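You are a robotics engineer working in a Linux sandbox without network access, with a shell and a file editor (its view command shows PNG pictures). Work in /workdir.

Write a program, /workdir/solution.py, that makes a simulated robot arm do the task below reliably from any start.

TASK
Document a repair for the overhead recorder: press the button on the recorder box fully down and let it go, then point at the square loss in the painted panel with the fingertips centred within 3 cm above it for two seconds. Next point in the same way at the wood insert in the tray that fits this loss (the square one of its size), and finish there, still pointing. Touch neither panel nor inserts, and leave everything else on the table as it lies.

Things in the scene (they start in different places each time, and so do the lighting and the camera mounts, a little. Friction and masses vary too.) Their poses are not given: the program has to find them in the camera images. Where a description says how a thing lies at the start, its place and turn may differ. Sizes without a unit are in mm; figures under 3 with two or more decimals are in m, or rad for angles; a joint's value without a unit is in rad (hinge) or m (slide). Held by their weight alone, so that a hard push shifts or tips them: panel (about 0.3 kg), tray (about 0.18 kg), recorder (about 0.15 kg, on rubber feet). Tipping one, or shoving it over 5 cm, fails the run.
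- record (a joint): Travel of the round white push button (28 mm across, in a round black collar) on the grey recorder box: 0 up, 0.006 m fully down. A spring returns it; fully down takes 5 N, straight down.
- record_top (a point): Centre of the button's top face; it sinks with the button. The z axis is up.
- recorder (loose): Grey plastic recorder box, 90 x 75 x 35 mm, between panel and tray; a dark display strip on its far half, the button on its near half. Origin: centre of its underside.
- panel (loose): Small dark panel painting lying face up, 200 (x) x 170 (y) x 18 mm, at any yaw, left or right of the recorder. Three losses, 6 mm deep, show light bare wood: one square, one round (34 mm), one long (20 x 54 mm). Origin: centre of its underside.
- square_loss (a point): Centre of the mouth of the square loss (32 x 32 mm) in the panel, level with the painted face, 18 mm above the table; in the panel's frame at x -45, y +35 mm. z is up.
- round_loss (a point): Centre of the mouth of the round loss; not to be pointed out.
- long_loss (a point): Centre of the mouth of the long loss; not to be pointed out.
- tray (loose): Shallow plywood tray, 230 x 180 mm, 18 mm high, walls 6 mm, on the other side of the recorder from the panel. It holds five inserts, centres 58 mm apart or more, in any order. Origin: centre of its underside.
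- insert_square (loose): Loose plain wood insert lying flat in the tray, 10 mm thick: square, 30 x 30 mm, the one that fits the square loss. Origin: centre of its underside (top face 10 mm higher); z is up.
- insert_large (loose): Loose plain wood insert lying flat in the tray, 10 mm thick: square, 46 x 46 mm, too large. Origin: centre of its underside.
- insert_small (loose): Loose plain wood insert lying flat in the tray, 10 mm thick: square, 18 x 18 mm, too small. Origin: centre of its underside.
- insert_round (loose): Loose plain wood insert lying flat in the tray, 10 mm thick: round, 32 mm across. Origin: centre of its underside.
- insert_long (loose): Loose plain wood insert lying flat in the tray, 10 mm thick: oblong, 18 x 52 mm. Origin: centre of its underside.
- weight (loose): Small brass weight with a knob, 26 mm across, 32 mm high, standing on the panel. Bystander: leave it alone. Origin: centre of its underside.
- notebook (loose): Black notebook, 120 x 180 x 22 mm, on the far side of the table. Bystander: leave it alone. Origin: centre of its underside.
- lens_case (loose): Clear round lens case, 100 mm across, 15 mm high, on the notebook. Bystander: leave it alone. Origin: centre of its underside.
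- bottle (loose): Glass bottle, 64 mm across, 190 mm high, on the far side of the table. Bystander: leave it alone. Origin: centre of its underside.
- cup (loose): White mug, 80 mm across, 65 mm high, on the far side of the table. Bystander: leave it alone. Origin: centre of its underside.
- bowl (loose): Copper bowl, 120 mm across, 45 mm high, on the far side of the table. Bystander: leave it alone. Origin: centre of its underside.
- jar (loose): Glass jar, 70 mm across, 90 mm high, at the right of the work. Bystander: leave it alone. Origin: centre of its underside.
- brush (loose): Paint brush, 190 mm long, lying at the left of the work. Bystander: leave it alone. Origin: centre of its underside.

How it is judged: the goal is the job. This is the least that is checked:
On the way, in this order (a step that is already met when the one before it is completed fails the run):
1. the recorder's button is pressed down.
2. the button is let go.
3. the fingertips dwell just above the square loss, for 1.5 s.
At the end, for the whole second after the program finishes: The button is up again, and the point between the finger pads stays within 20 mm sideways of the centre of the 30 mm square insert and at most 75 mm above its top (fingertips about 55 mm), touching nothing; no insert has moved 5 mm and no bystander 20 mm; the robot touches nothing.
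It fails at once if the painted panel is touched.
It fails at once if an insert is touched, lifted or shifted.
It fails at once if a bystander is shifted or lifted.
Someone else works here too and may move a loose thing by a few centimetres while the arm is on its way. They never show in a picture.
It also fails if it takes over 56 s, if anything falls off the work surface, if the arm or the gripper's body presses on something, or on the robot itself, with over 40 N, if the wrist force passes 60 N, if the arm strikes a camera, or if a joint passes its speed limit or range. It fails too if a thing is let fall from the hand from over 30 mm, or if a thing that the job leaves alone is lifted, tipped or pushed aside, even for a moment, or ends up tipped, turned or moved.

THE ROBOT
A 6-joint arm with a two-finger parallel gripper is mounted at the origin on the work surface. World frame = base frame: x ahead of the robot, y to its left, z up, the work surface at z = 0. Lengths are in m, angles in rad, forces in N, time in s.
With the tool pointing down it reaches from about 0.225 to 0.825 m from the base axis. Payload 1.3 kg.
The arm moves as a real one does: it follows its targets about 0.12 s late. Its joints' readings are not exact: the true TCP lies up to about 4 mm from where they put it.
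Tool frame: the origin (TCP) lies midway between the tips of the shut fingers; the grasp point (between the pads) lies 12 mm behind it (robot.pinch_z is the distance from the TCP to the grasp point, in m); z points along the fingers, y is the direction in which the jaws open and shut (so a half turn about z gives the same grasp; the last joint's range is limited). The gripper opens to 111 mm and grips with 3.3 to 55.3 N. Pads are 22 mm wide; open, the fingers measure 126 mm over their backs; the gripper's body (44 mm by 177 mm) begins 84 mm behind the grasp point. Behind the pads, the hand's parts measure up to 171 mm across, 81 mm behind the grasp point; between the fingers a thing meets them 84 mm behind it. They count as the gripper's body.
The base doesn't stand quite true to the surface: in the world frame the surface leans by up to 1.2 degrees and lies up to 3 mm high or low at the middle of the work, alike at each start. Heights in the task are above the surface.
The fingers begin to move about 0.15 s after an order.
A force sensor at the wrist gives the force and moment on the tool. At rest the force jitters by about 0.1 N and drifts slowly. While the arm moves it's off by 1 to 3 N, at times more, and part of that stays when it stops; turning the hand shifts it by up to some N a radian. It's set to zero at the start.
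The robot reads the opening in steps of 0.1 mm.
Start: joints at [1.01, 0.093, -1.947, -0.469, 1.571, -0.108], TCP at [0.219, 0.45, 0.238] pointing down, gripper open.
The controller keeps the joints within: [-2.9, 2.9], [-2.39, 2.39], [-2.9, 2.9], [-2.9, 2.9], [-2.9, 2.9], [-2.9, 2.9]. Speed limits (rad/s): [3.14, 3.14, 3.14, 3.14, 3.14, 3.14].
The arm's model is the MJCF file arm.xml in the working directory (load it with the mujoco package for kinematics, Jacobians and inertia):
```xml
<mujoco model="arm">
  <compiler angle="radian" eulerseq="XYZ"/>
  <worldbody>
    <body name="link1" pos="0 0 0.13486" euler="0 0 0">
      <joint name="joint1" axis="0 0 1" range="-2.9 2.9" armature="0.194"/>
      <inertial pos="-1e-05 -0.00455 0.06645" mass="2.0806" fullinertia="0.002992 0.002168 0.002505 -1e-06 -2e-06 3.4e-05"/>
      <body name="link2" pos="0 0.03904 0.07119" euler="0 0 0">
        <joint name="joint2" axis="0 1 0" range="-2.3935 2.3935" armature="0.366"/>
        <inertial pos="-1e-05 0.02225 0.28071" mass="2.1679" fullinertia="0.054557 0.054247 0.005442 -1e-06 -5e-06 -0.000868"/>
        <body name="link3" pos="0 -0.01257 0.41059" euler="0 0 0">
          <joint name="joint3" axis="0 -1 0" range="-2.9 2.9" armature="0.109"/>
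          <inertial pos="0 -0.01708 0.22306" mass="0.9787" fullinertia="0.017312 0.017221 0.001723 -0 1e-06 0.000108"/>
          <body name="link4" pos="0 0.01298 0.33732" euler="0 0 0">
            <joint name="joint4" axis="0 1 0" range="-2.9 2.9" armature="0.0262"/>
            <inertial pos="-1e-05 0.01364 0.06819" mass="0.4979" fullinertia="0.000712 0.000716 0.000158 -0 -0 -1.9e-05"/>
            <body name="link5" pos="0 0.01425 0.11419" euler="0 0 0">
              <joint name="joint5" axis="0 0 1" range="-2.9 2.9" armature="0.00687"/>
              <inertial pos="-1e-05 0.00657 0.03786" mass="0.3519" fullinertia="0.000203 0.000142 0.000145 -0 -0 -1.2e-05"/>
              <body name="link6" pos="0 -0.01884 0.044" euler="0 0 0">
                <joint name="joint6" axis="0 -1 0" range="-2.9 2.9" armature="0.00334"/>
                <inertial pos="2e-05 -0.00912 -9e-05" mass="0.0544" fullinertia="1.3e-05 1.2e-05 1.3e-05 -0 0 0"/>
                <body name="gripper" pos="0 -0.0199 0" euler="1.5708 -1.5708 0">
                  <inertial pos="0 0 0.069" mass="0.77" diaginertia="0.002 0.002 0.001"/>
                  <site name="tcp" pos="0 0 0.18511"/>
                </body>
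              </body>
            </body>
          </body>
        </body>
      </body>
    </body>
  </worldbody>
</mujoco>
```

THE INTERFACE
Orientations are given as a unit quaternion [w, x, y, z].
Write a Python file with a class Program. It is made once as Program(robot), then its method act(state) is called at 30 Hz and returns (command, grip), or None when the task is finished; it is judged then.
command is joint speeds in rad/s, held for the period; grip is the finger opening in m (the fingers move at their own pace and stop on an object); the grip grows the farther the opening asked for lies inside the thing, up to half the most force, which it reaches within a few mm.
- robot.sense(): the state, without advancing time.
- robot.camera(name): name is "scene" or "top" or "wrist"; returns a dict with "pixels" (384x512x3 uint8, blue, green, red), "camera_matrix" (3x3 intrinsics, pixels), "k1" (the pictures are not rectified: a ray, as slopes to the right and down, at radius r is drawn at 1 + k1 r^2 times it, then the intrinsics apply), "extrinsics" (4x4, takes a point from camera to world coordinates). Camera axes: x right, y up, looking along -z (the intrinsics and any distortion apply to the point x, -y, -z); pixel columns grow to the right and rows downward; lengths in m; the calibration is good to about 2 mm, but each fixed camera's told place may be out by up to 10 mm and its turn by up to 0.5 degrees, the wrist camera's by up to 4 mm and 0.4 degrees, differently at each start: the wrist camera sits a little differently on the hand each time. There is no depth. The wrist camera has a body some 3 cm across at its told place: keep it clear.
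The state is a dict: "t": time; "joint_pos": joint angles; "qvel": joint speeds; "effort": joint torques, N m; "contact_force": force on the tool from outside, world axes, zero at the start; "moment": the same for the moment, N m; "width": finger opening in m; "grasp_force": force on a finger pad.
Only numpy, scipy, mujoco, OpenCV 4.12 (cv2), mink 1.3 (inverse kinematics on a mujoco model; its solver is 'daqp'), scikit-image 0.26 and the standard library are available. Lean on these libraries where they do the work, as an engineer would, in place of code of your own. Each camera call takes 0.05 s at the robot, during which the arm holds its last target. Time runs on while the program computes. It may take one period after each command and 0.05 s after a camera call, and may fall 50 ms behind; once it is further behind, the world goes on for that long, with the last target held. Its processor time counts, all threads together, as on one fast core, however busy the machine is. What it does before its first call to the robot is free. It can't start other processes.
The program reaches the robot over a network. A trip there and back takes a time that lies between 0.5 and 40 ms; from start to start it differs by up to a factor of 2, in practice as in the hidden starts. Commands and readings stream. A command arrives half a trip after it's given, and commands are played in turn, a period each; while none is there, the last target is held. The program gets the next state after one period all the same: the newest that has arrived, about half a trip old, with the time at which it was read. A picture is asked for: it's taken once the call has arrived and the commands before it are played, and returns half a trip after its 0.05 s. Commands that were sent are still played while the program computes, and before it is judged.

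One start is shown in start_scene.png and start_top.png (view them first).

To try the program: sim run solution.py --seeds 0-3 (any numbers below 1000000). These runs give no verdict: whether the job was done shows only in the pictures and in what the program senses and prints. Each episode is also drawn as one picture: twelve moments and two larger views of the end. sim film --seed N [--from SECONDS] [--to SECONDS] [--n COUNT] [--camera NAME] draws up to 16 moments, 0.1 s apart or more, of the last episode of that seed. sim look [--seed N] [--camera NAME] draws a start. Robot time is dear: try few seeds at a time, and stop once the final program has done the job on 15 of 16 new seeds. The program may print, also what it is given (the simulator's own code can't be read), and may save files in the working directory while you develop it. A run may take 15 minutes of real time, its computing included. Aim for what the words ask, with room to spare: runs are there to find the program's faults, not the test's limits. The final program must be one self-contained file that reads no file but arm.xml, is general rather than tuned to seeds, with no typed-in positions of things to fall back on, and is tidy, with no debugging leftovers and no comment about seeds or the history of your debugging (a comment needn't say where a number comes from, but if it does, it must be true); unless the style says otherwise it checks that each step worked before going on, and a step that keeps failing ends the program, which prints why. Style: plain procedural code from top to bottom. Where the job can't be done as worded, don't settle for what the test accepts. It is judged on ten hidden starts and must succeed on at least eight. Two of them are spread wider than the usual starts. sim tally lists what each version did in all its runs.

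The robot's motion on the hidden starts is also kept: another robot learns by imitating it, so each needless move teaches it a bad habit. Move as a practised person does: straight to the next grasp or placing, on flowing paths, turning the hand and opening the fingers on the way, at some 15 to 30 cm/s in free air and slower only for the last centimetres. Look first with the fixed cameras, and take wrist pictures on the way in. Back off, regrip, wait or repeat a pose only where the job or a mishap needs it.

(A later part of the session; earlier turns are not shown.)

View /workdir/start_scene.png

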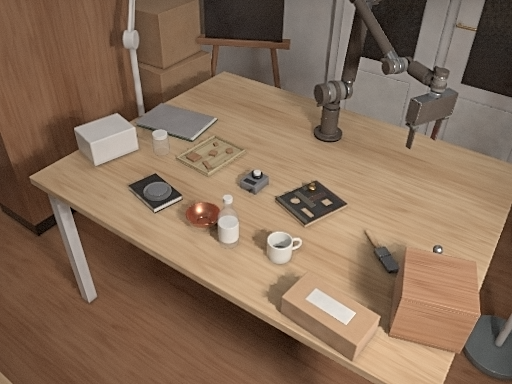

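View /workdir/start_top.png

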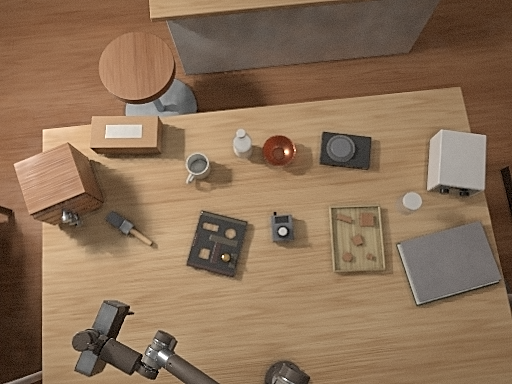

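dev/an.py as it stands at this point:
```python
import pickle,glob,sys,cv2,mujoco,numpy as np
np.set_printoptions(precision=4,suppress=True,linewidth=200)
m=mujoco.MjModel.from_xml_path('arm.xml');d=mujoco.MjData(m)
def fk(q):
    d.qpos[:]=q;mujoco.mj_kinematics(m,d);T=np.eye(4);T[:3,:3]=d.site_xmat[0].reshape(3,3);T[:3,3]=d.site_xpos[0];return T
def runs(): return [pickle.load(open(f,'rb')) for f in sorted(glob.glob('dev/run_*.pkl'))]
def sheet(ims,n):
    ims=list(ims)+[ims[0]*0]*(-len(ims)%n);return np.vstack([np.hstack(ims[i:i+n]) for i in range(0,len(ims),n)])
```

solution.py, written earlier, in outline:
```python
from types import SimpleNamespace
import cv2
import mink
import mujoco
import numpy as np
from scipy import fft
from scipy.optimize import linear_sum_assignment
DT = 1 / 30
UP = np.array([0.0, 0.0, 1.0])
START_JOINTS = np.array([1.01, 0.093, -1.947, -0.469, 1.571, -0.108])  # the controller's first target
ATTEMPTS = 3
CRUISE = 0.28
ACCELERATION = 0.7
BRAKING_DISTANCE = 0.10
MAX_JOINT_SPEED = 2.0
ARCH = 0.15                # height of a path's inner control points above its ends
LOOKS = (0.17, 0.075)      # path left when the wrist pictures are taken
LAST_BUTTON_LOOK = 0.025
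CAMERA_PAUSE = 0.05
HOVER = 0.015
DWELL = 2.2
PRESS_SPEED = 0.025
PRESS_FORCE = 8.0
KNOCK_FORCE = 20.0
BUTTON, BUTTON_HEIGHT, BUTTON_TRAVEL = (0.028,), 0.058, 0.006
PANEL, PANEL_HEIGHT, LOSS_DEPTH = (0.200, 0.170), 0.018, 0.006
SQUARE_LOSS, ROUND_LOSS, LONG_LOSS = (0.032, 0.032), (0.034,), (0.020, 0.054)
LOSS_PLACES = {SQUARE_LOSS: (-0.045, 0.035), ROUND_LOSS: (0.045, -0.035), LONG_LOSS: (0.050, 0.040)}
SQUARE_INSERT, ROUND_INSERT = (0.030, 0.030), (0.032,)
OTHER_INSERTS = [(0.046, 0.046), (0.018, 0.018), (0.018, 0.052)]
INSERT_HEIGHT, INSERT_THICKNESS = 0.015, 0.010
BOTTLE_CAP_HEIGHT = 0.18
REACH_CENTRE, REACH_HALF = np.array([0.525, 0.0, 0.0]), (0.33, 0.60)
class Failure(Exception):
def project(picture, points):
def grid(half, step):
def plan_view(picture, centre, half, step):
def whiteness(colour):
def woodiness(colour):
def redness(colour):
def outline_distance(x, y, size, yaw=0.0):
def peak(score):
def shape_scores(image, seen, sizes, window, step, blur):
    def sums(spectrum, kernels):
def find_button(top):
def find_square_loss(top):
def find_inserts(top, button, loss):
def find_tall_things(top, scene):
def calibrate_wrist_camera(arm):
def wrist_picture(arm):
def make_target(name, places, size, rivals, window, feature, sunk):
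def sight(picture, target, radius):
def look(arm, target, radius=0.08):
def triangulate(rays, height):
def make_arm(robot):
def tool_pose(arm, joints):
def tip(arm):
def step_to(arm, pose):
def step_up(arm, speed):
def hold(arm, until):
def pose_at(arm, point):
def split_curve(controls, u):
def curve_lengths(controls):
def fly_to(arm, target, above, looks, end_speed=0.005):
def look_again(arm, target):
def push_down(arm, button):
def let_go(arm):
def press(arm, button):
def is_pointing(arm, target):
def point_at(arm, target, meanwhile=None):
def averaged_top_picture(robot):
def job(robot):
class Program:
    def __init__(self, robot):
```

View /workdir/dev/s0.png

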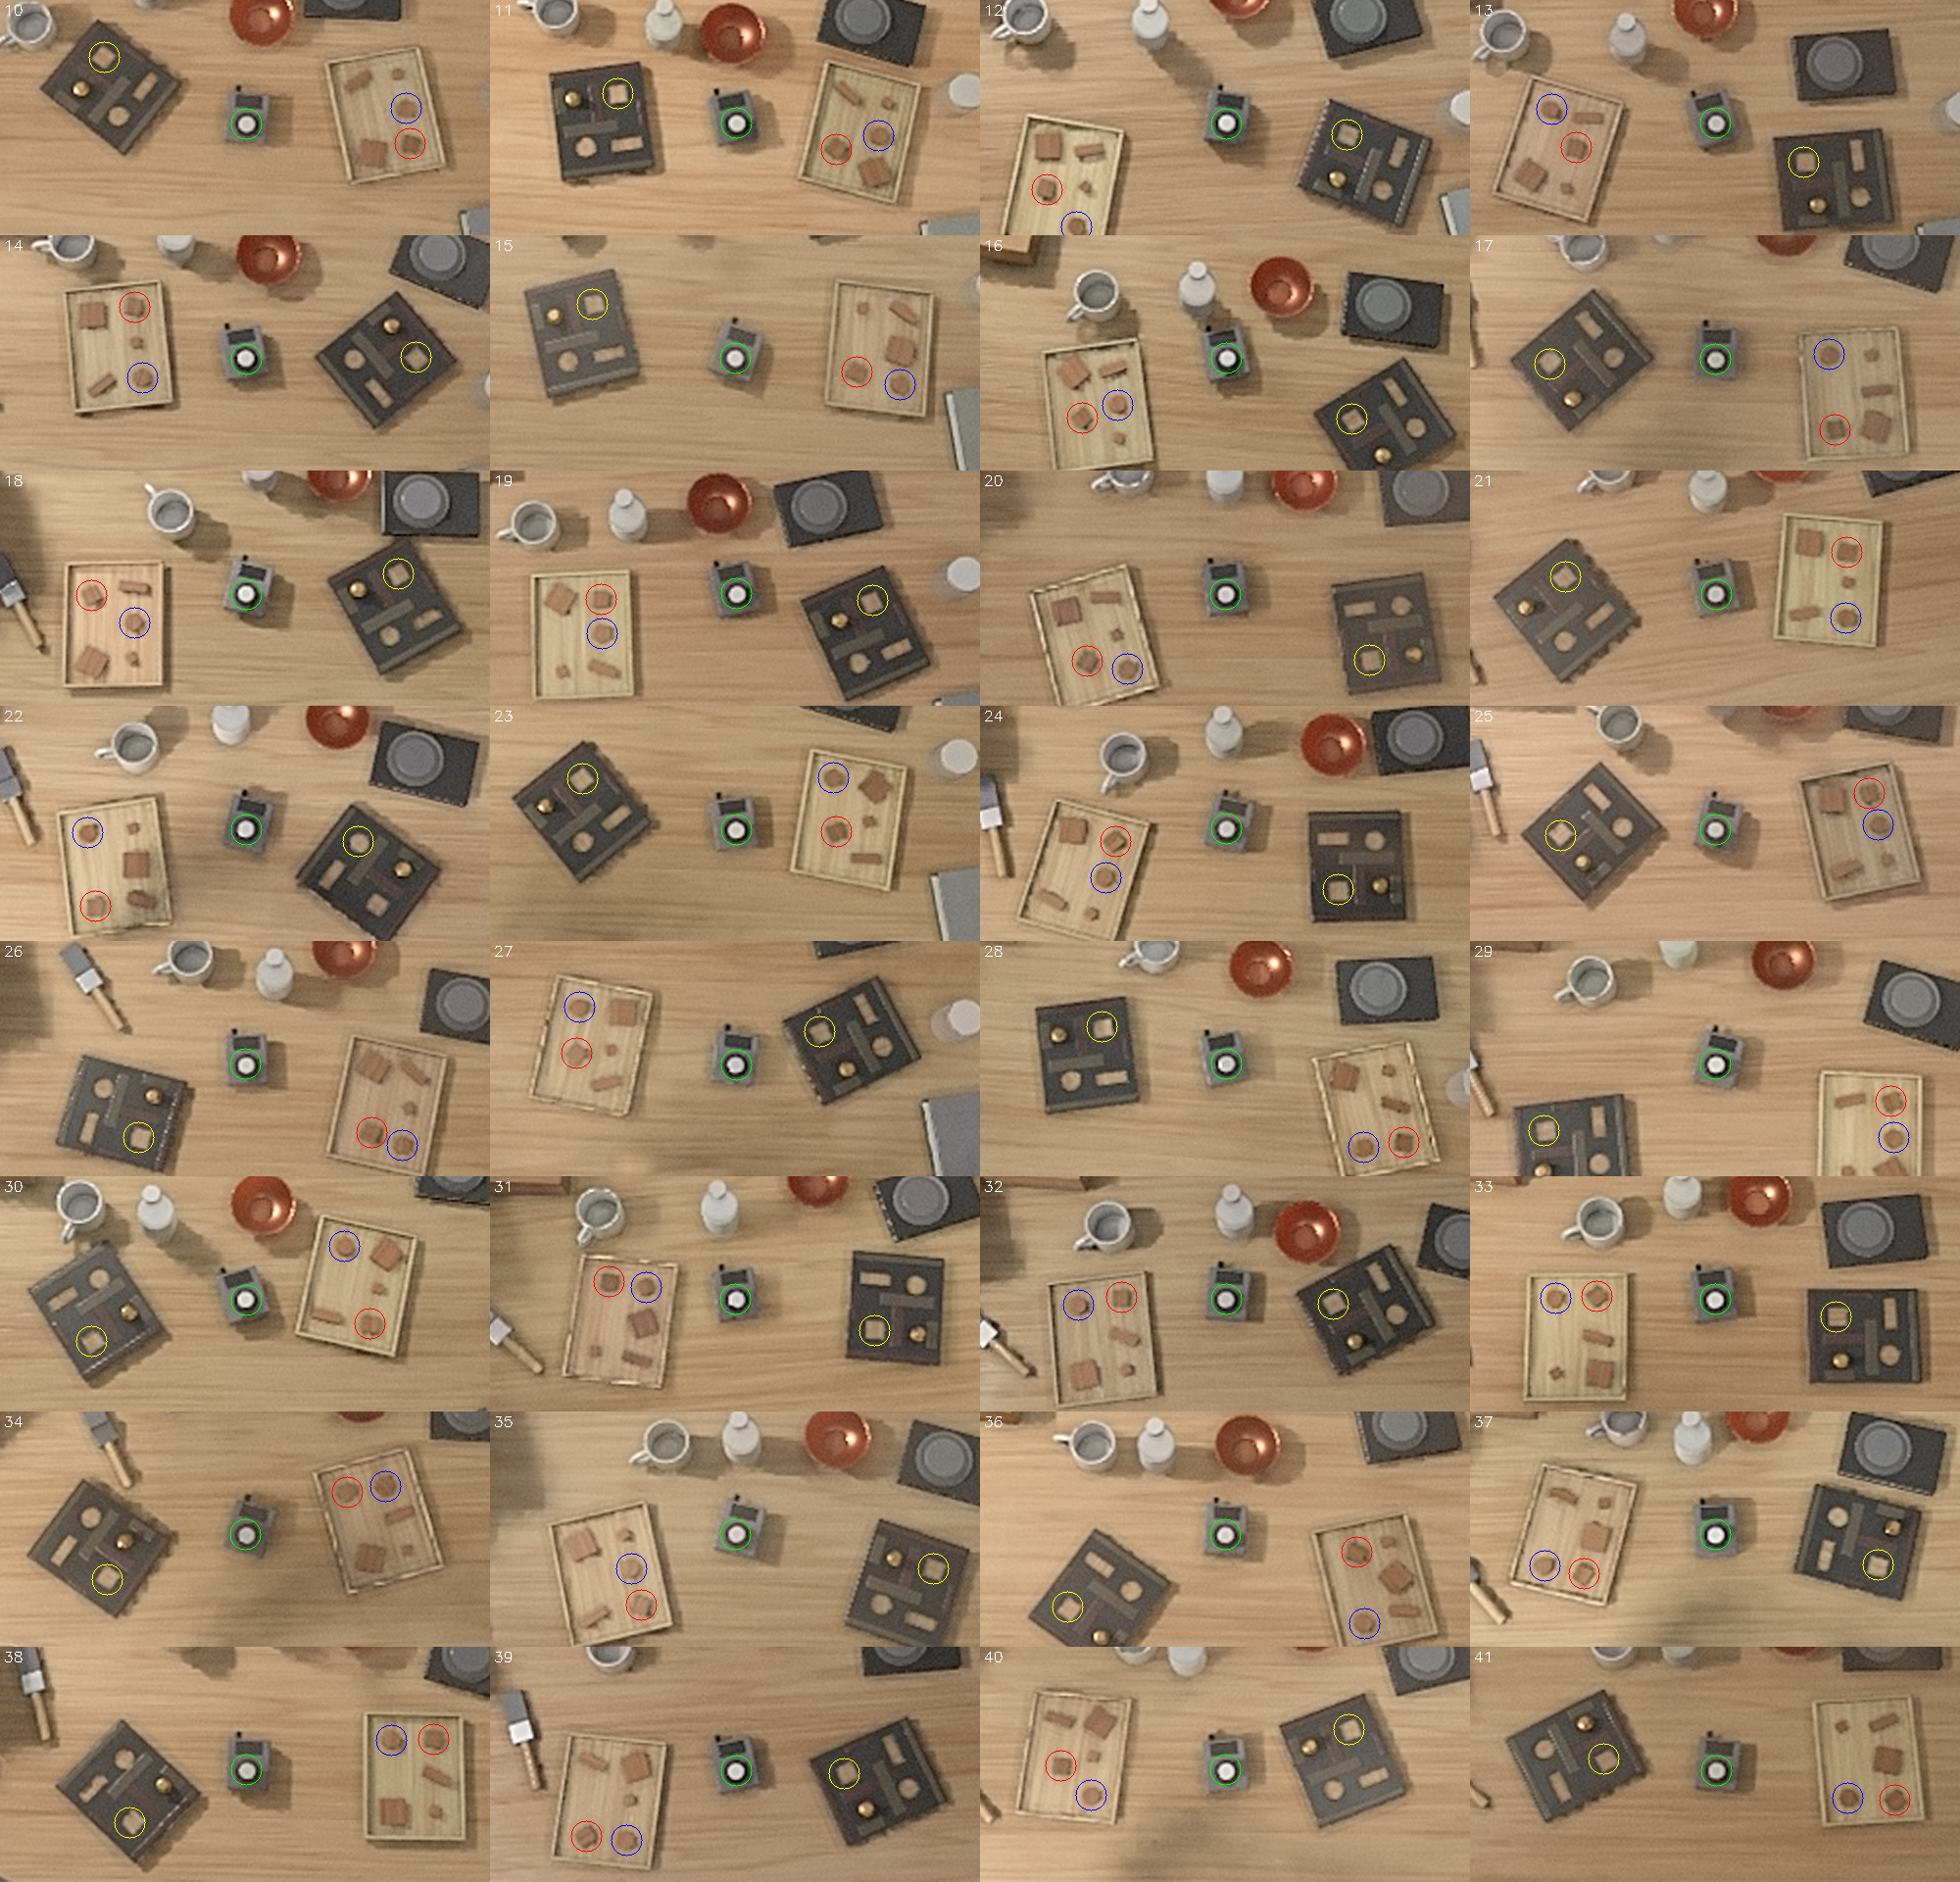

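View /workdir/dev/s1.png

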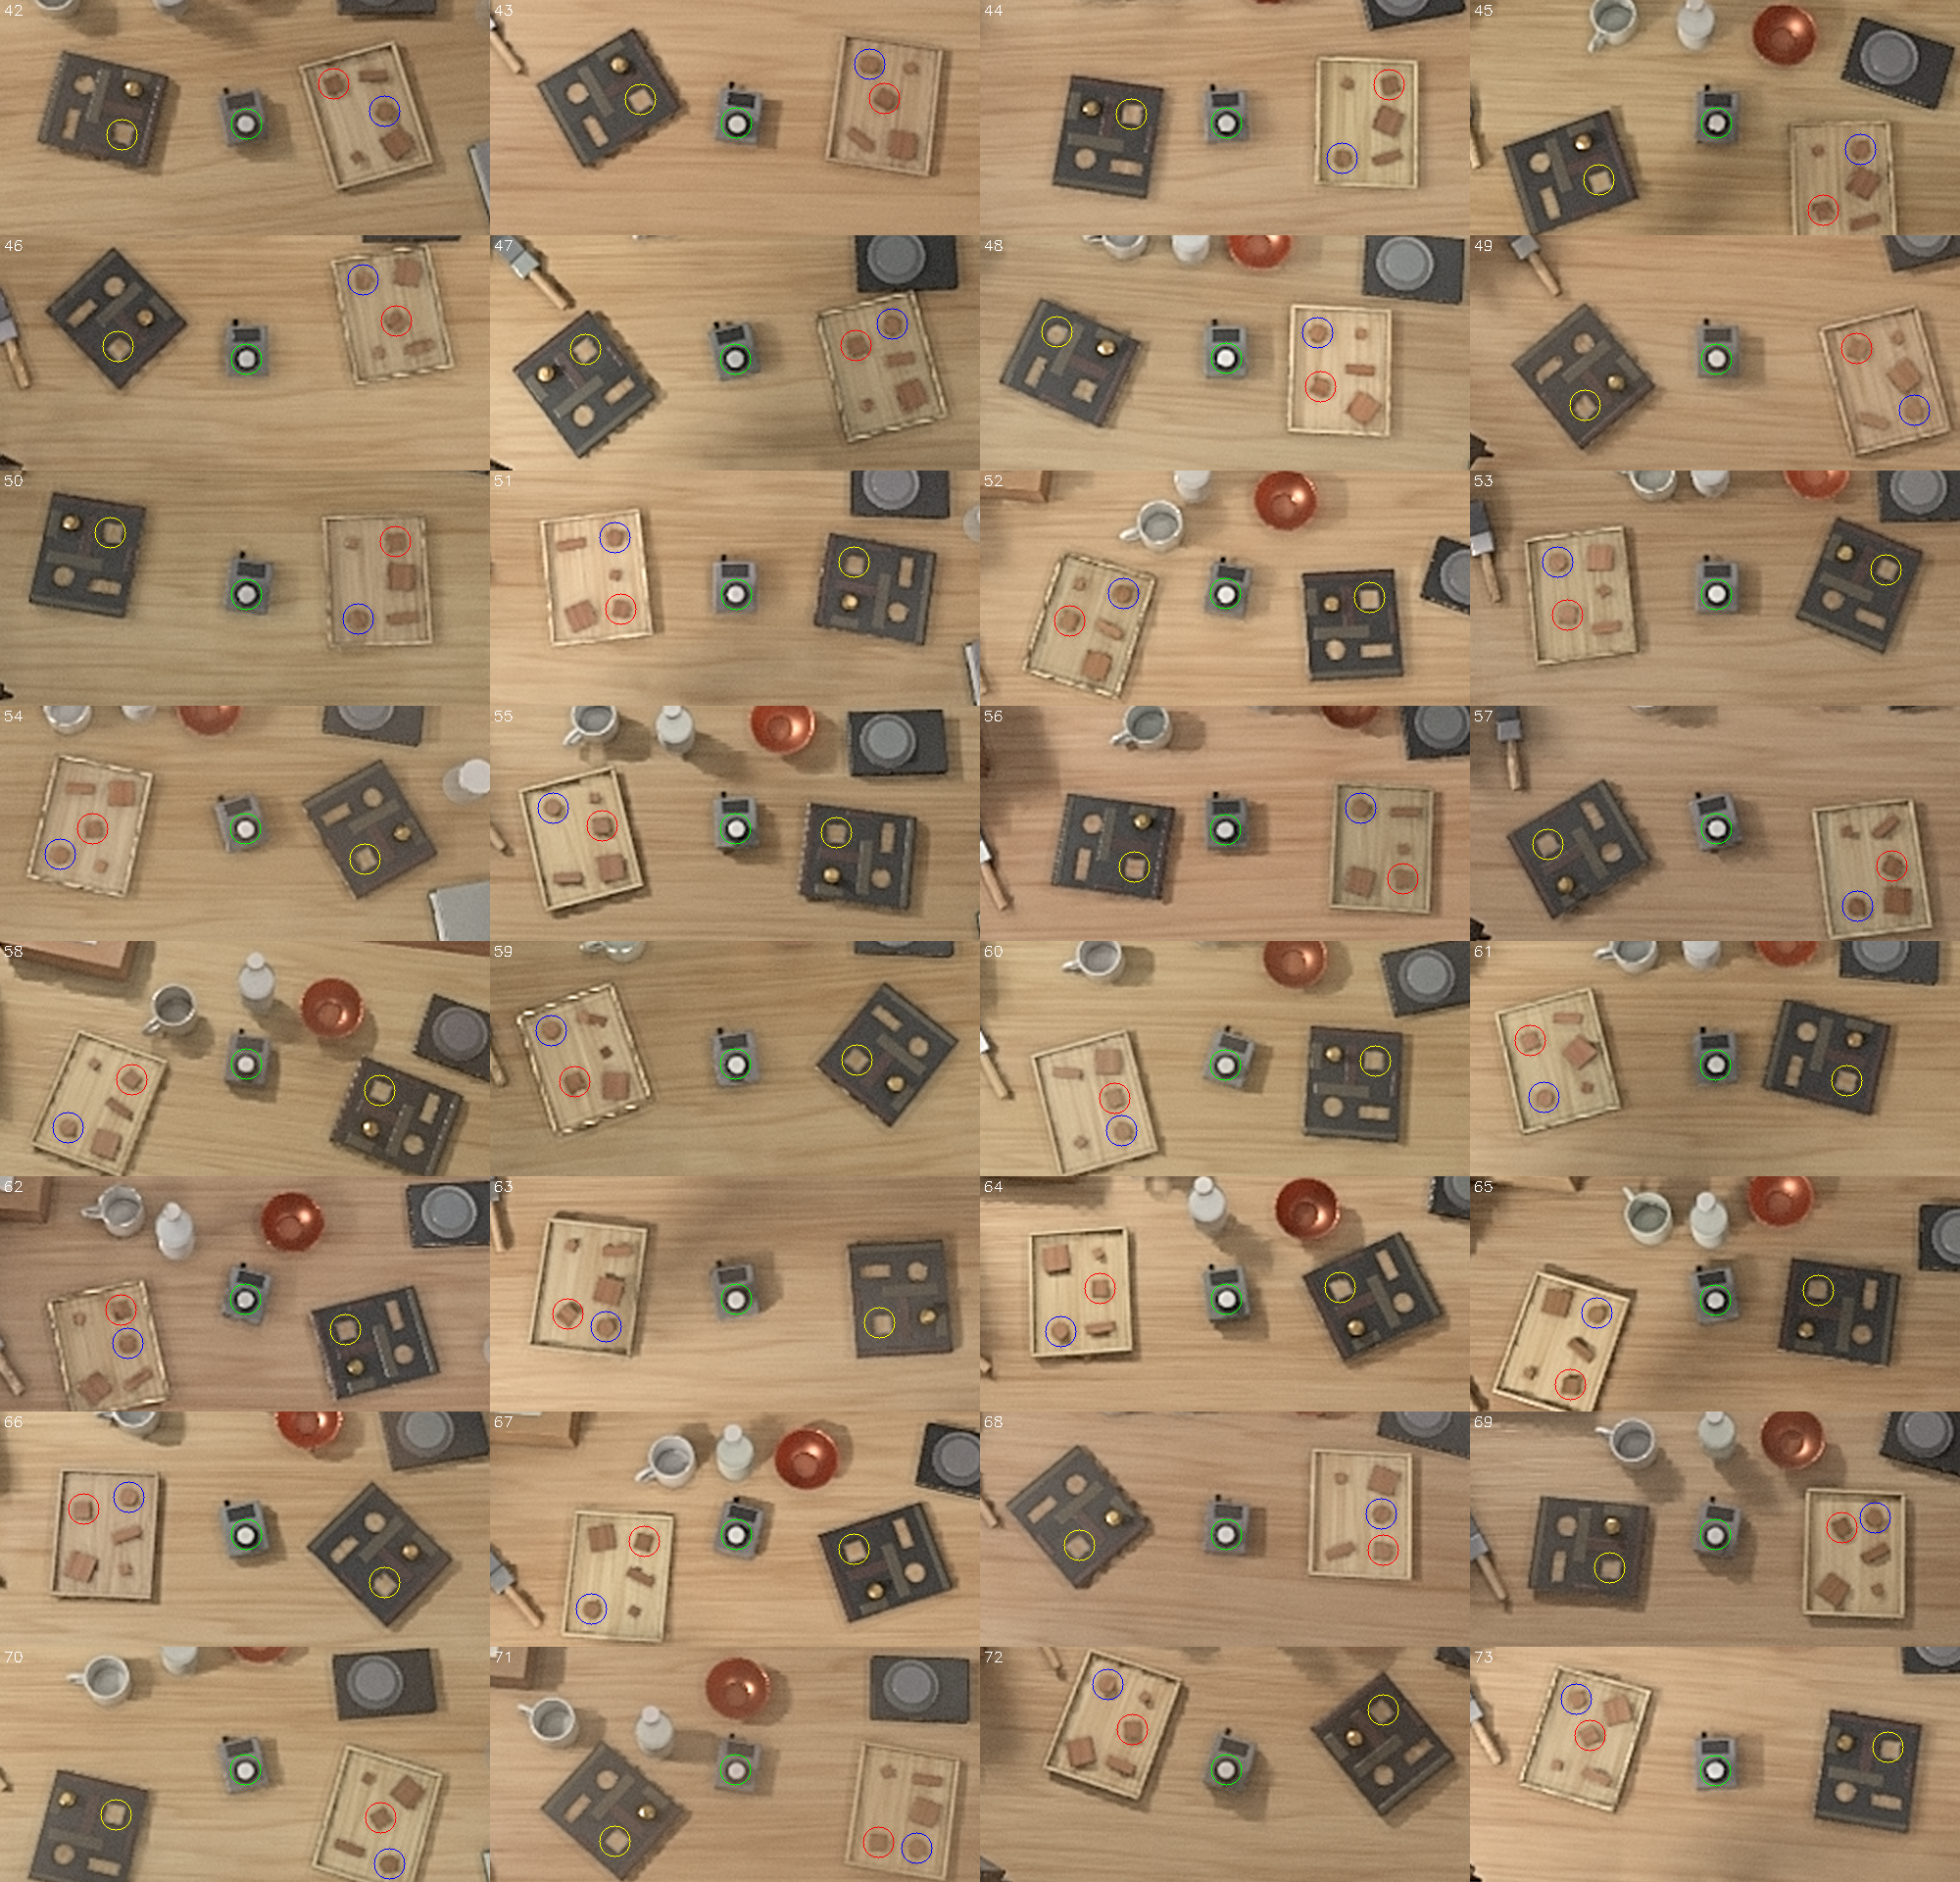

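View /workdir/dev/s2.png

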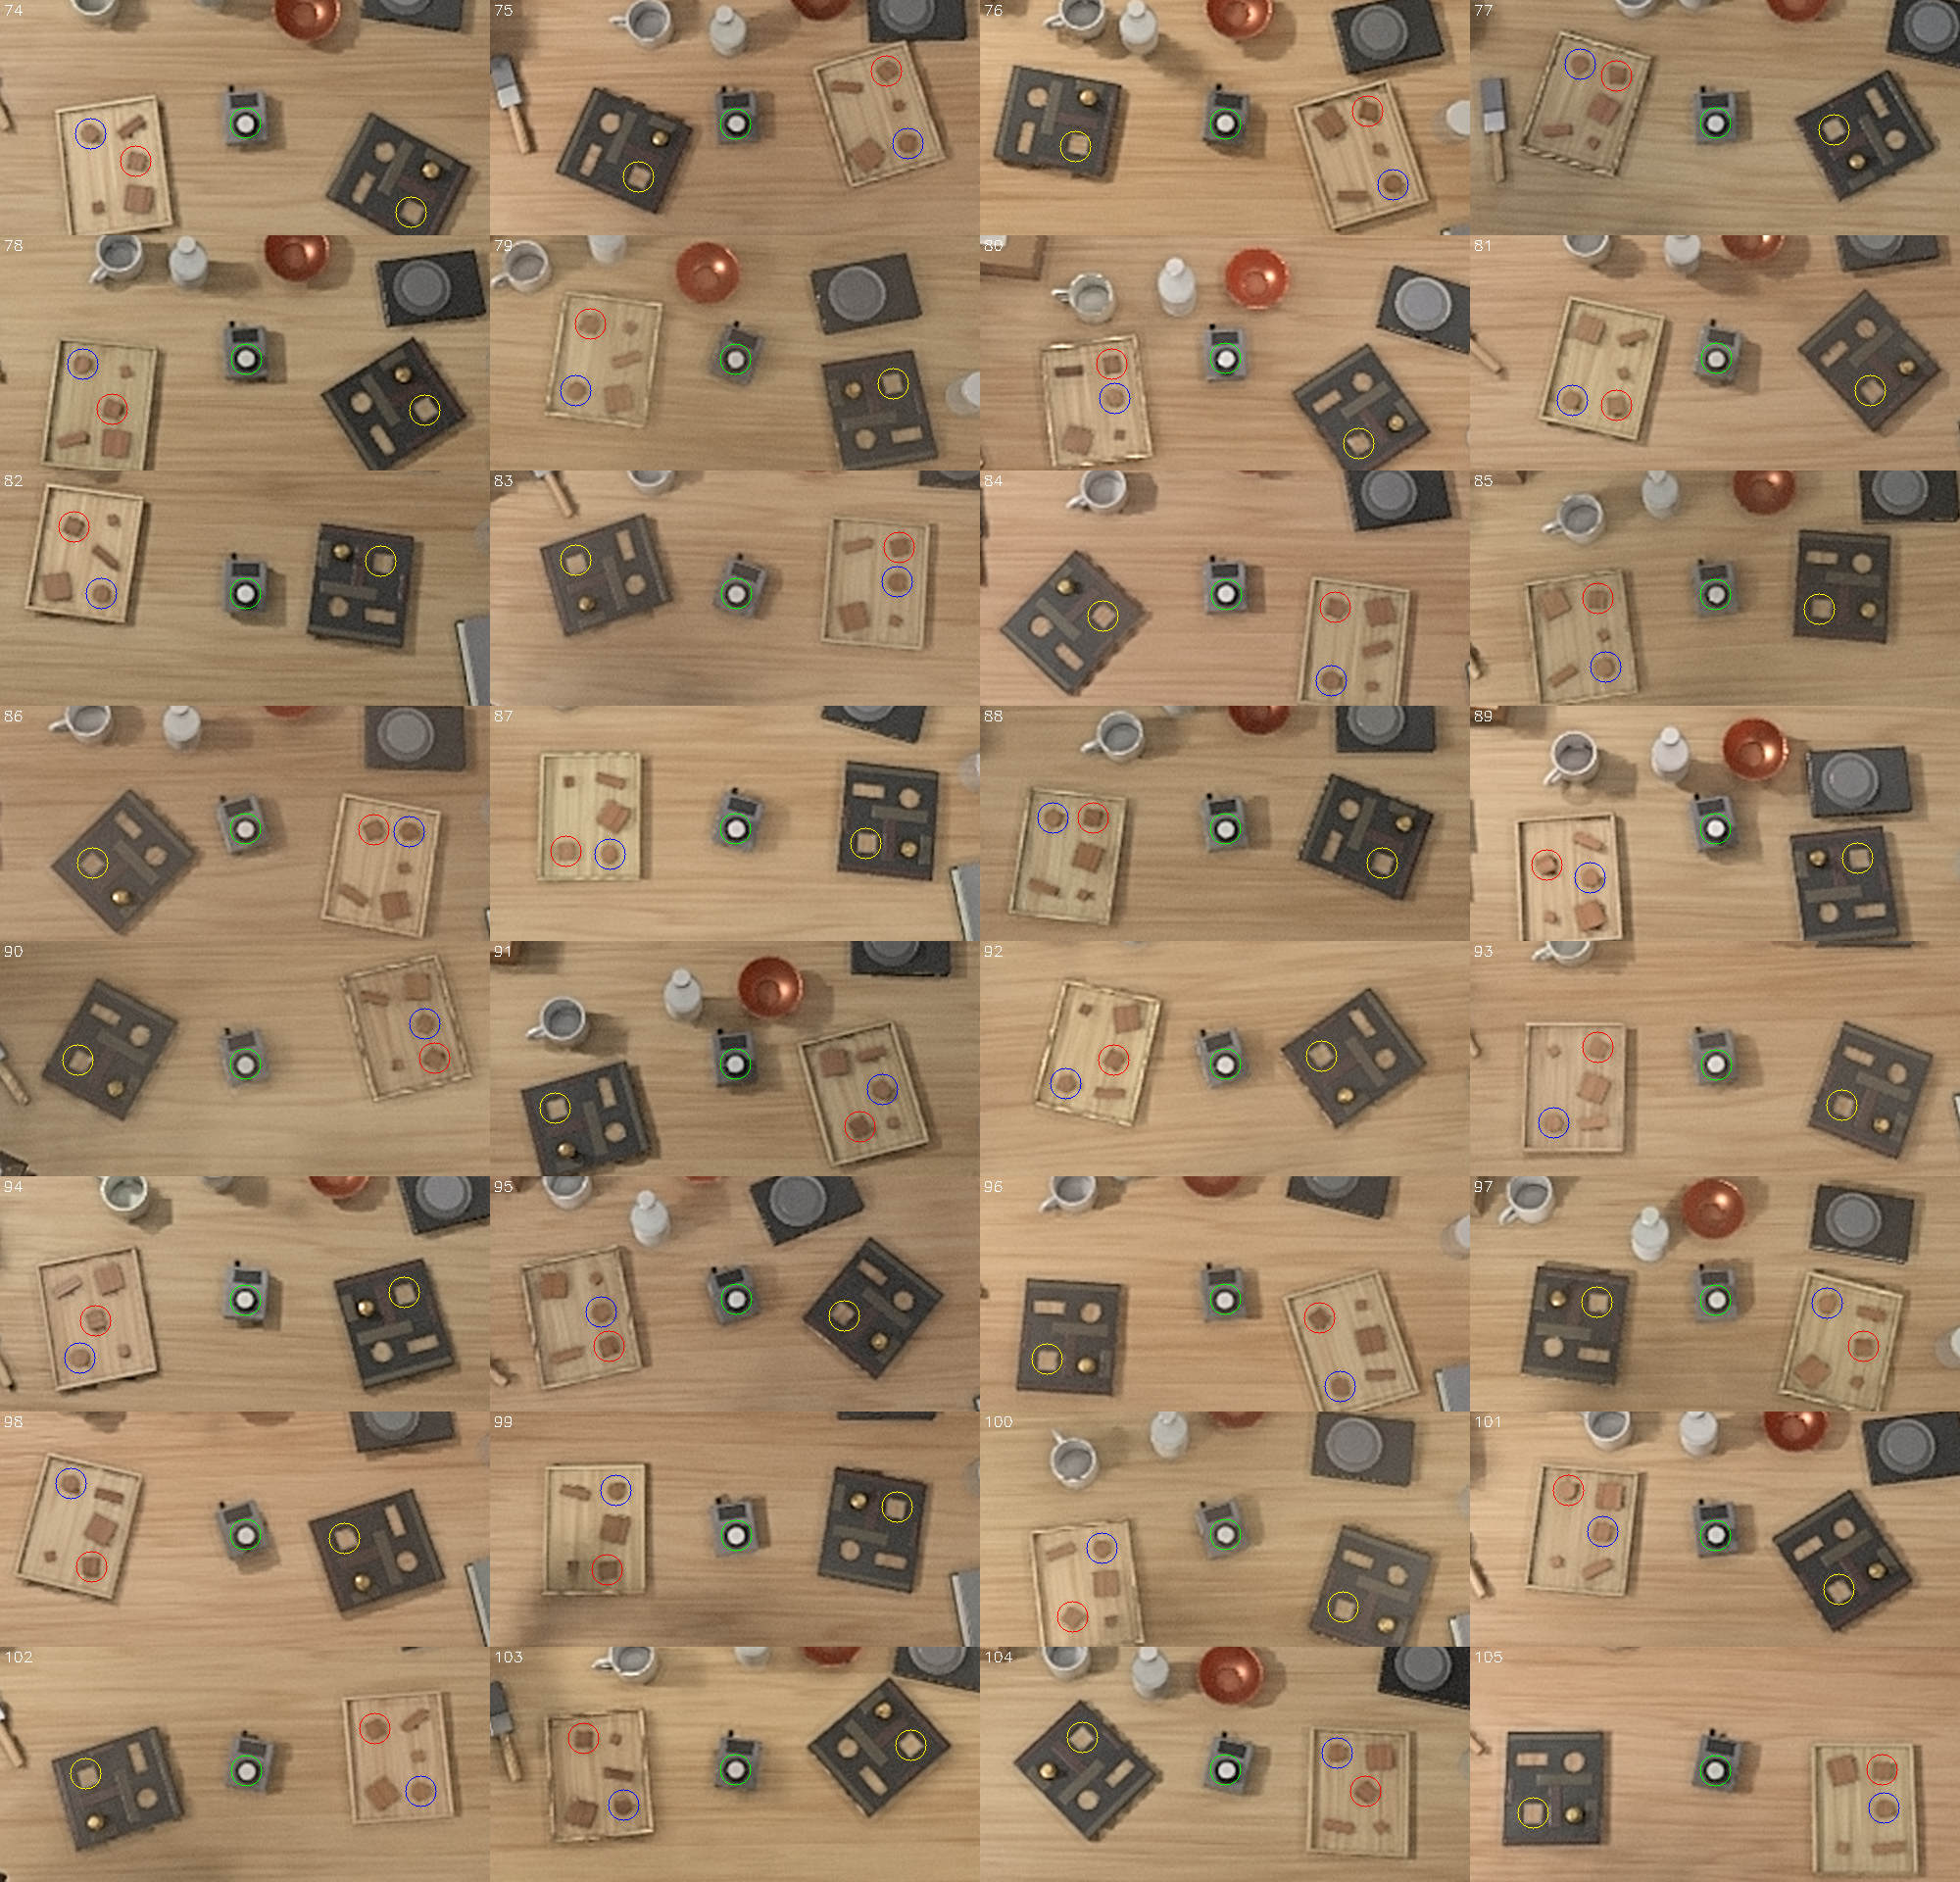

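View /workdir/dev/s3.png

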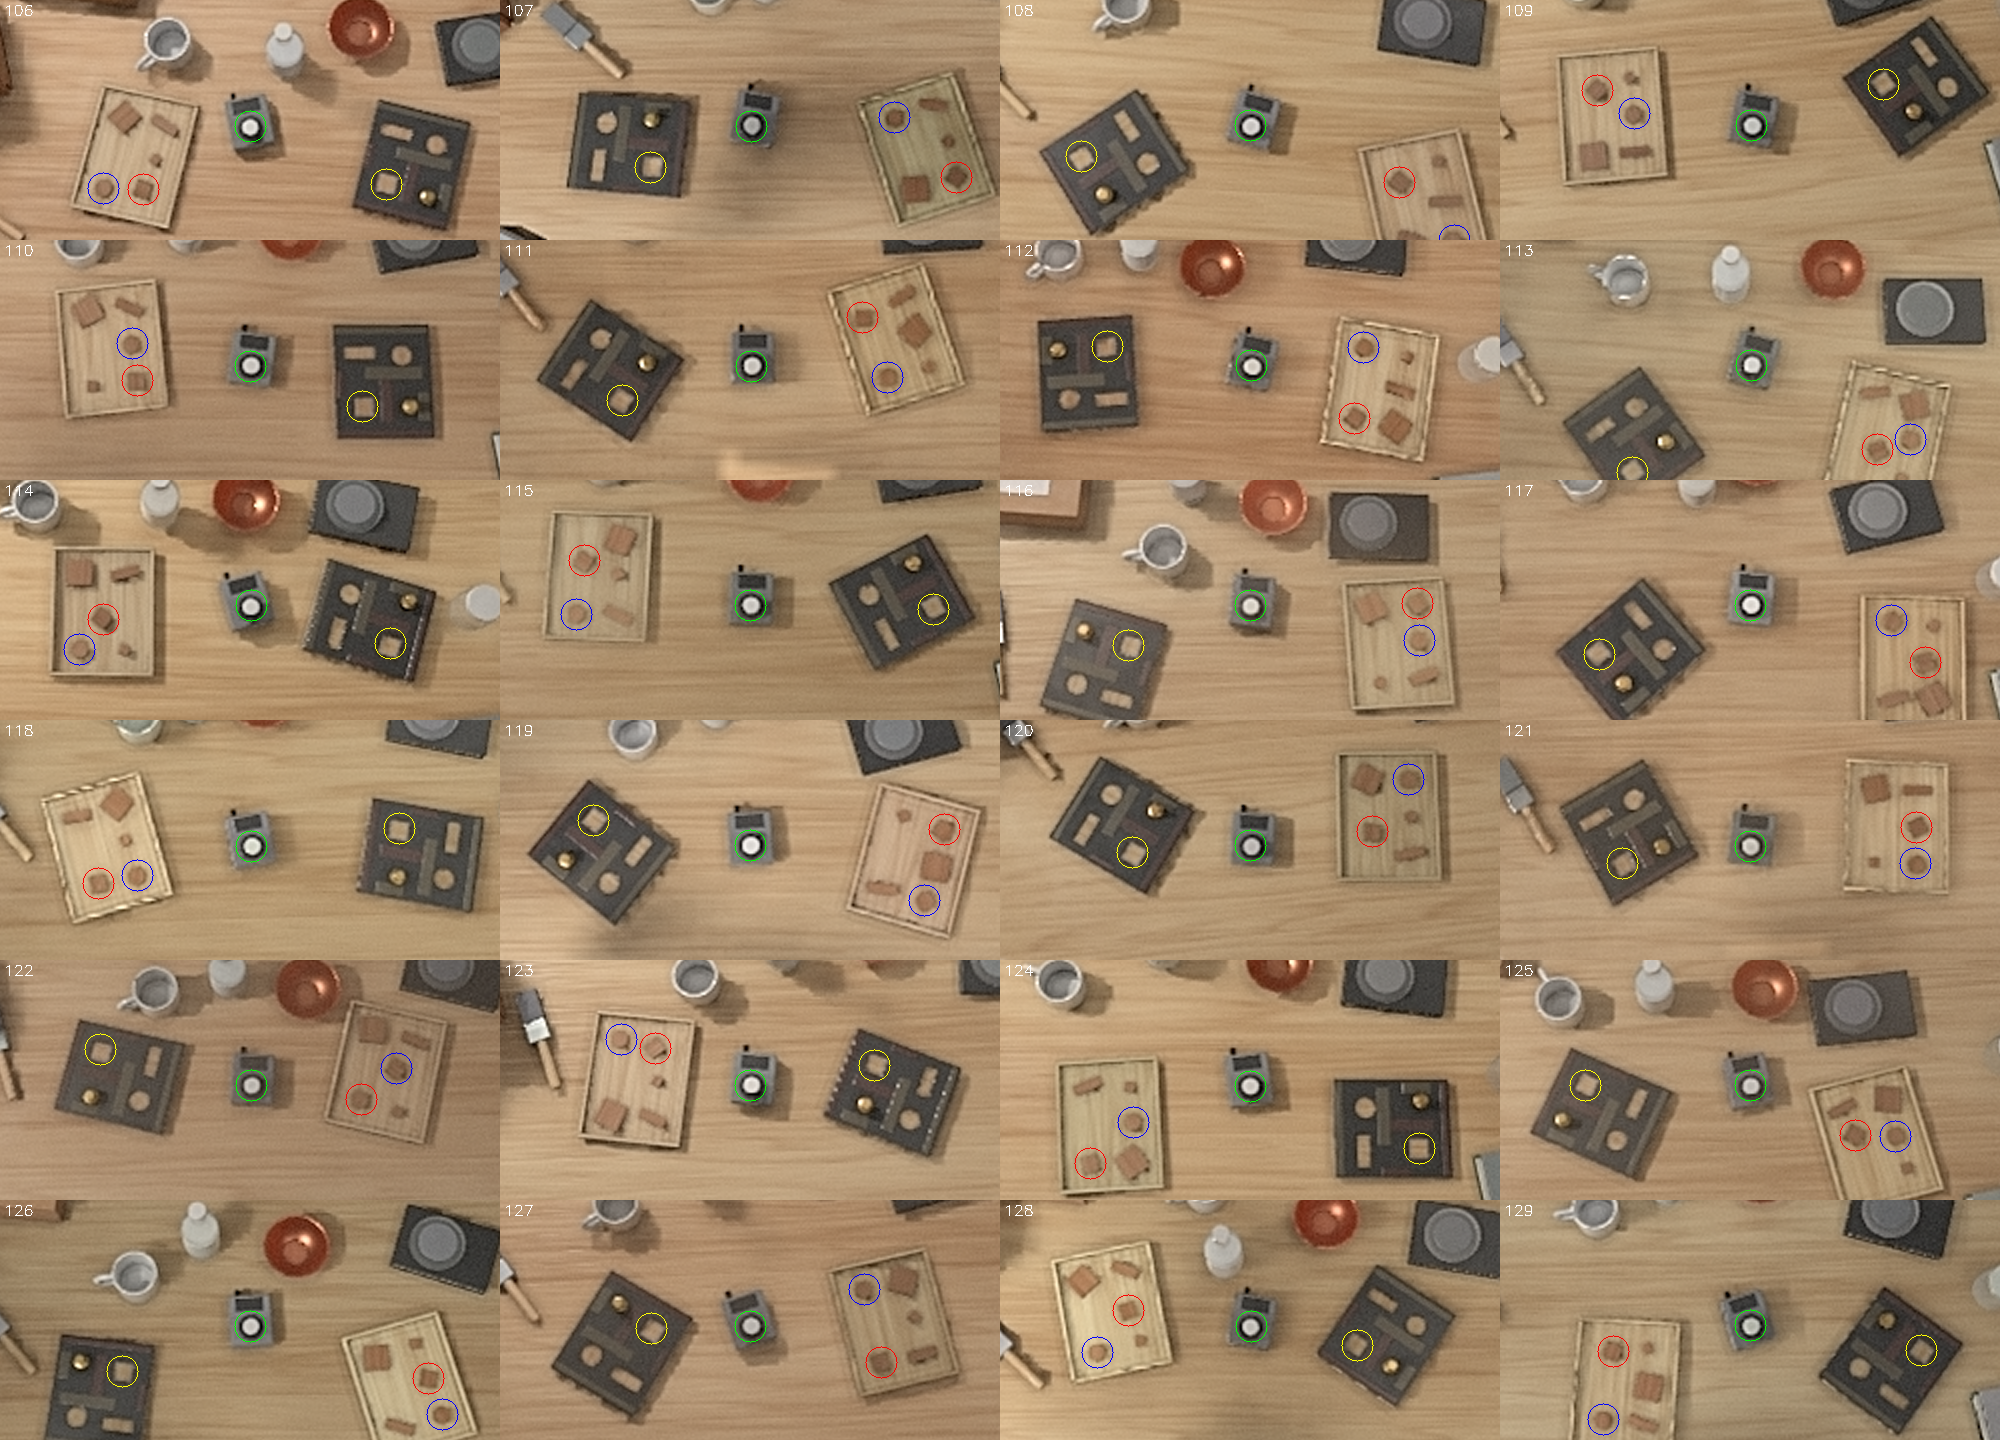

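```bash
cd /workdir; cat > dev/a9.py <<'E'
import sys;sys.path.insert(0,'.')
from an import *
from solution import *
import re,time
cv2.setNumThreads(1)
from scipy.spatial.transform import Rotation as Ro
Ds=[pickle.load(open(f,'rb'))['top'] for f in sorted(glob.glob('dev/start_*.pkl'))]
E=np.eye(4);E[:3,3]=np.mean([d['extrinsics'][:3,3] for d in Ds],0);E[:3,:3]=Ro.from_matrix([d['extrinsics'][:3,:3] for d in Ds]).mean().as_matrix()
fs=sorted(glob.glob('pics/look_*.png'),key=lambda f:int(re.findall(r'\d+',f)[0]))[9:]
x, y = grid((0.145, 0.145), 0.005);K=[]
for yaw in np.radians(np.arange(0, 360, 7.5)):
    turn = np.array([[np.cos(yaw), -np.sin(yaw)], [np.sin(yaw), np.cos(yaw)]])
    places = {size: turn @ place for size, place in LOSS_PLACES.items()}
    losses = [outline_distance(x - p[0], y - p[1], size, yaw) < 0 for size, p in places.items()]
    d = outline_distance(x, y, PANEL, yaw);paint, margin = (d < 0) & ~np.any(losses, 0), (d > 0) & (d < 0.012)
    K.append((places[SQUARE_LOSS],[w/w.sum()-paint/paint.sum() for w in losses+[margin]]))
def one(f):
    c=dict(Ds[0],extrinsics=E,pixels=cv2.imread(f));col,_,P=plan_view(c, REACH_CENTRE + PANEL_HEIGHT * UP, REACH_HALF, 0.005);e=np.exp(col)
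    w=woodiness(col);b=e[...,0];out=[];ref=None
    for im in (np.minimum(w/np.median(w),1)+np.minimum(b/np.median(b),1),np.minimum(b/np.median(b),1),np.minimum(np.minimum(w/np.median(w),b/np.median(b)),1),np.minimum(w/np.median(w),1)):
        r=[]
        for p,ks in K:
            cs=[cv2.filter2D(im,-1,k) for k in ks];s=(np.min(cs,0)+np.mean(cs,0))/2;r.append([s.max(),*(P[peak(s)][:2]+p)])
        r=np.array(r);best=r[r[:,0].argmax()]
        if ref is None: ref=best
        near=np.hypot(*(r[:,1:]-ref[1:]).T)<.04
        out+=[r[~near,0].max()/r[near,0].max(),best[0]]
    return out
from multiprocessing import Pool
o=np.array(Pool(4).map(one,fs));print(np.sort(o,0)[[0,60,-4,-3,-2,-1]],o.argmax(0)+10)
E
python dev/a9.py
```

```text
[[0.4638 0.5334 0.5078 0.1369 0.5203 0.3243 0.5233 0.3202]
 [0.6439 0.6823 0.6751 0.2431 0.7498 0.4157 0.8313 0.414 ]
 [0.7631 0.8193 1.0849 0.333  0.8645 0.484  0.9419 0.4879]
 [0.7831 0.83   1.1709 0.3341 0.8647 0.4951 0.9541 0.4959]
 [0.7994 0.8343 1.2807 0.3344 0.8852 0.5102 0.9591 0.5094]
 [0.818  0.8576 1.8536 0.3416 0.8873 0.5555 1.0219 0.5626]] [ 22  87  41 110  22  47  22  47]
```

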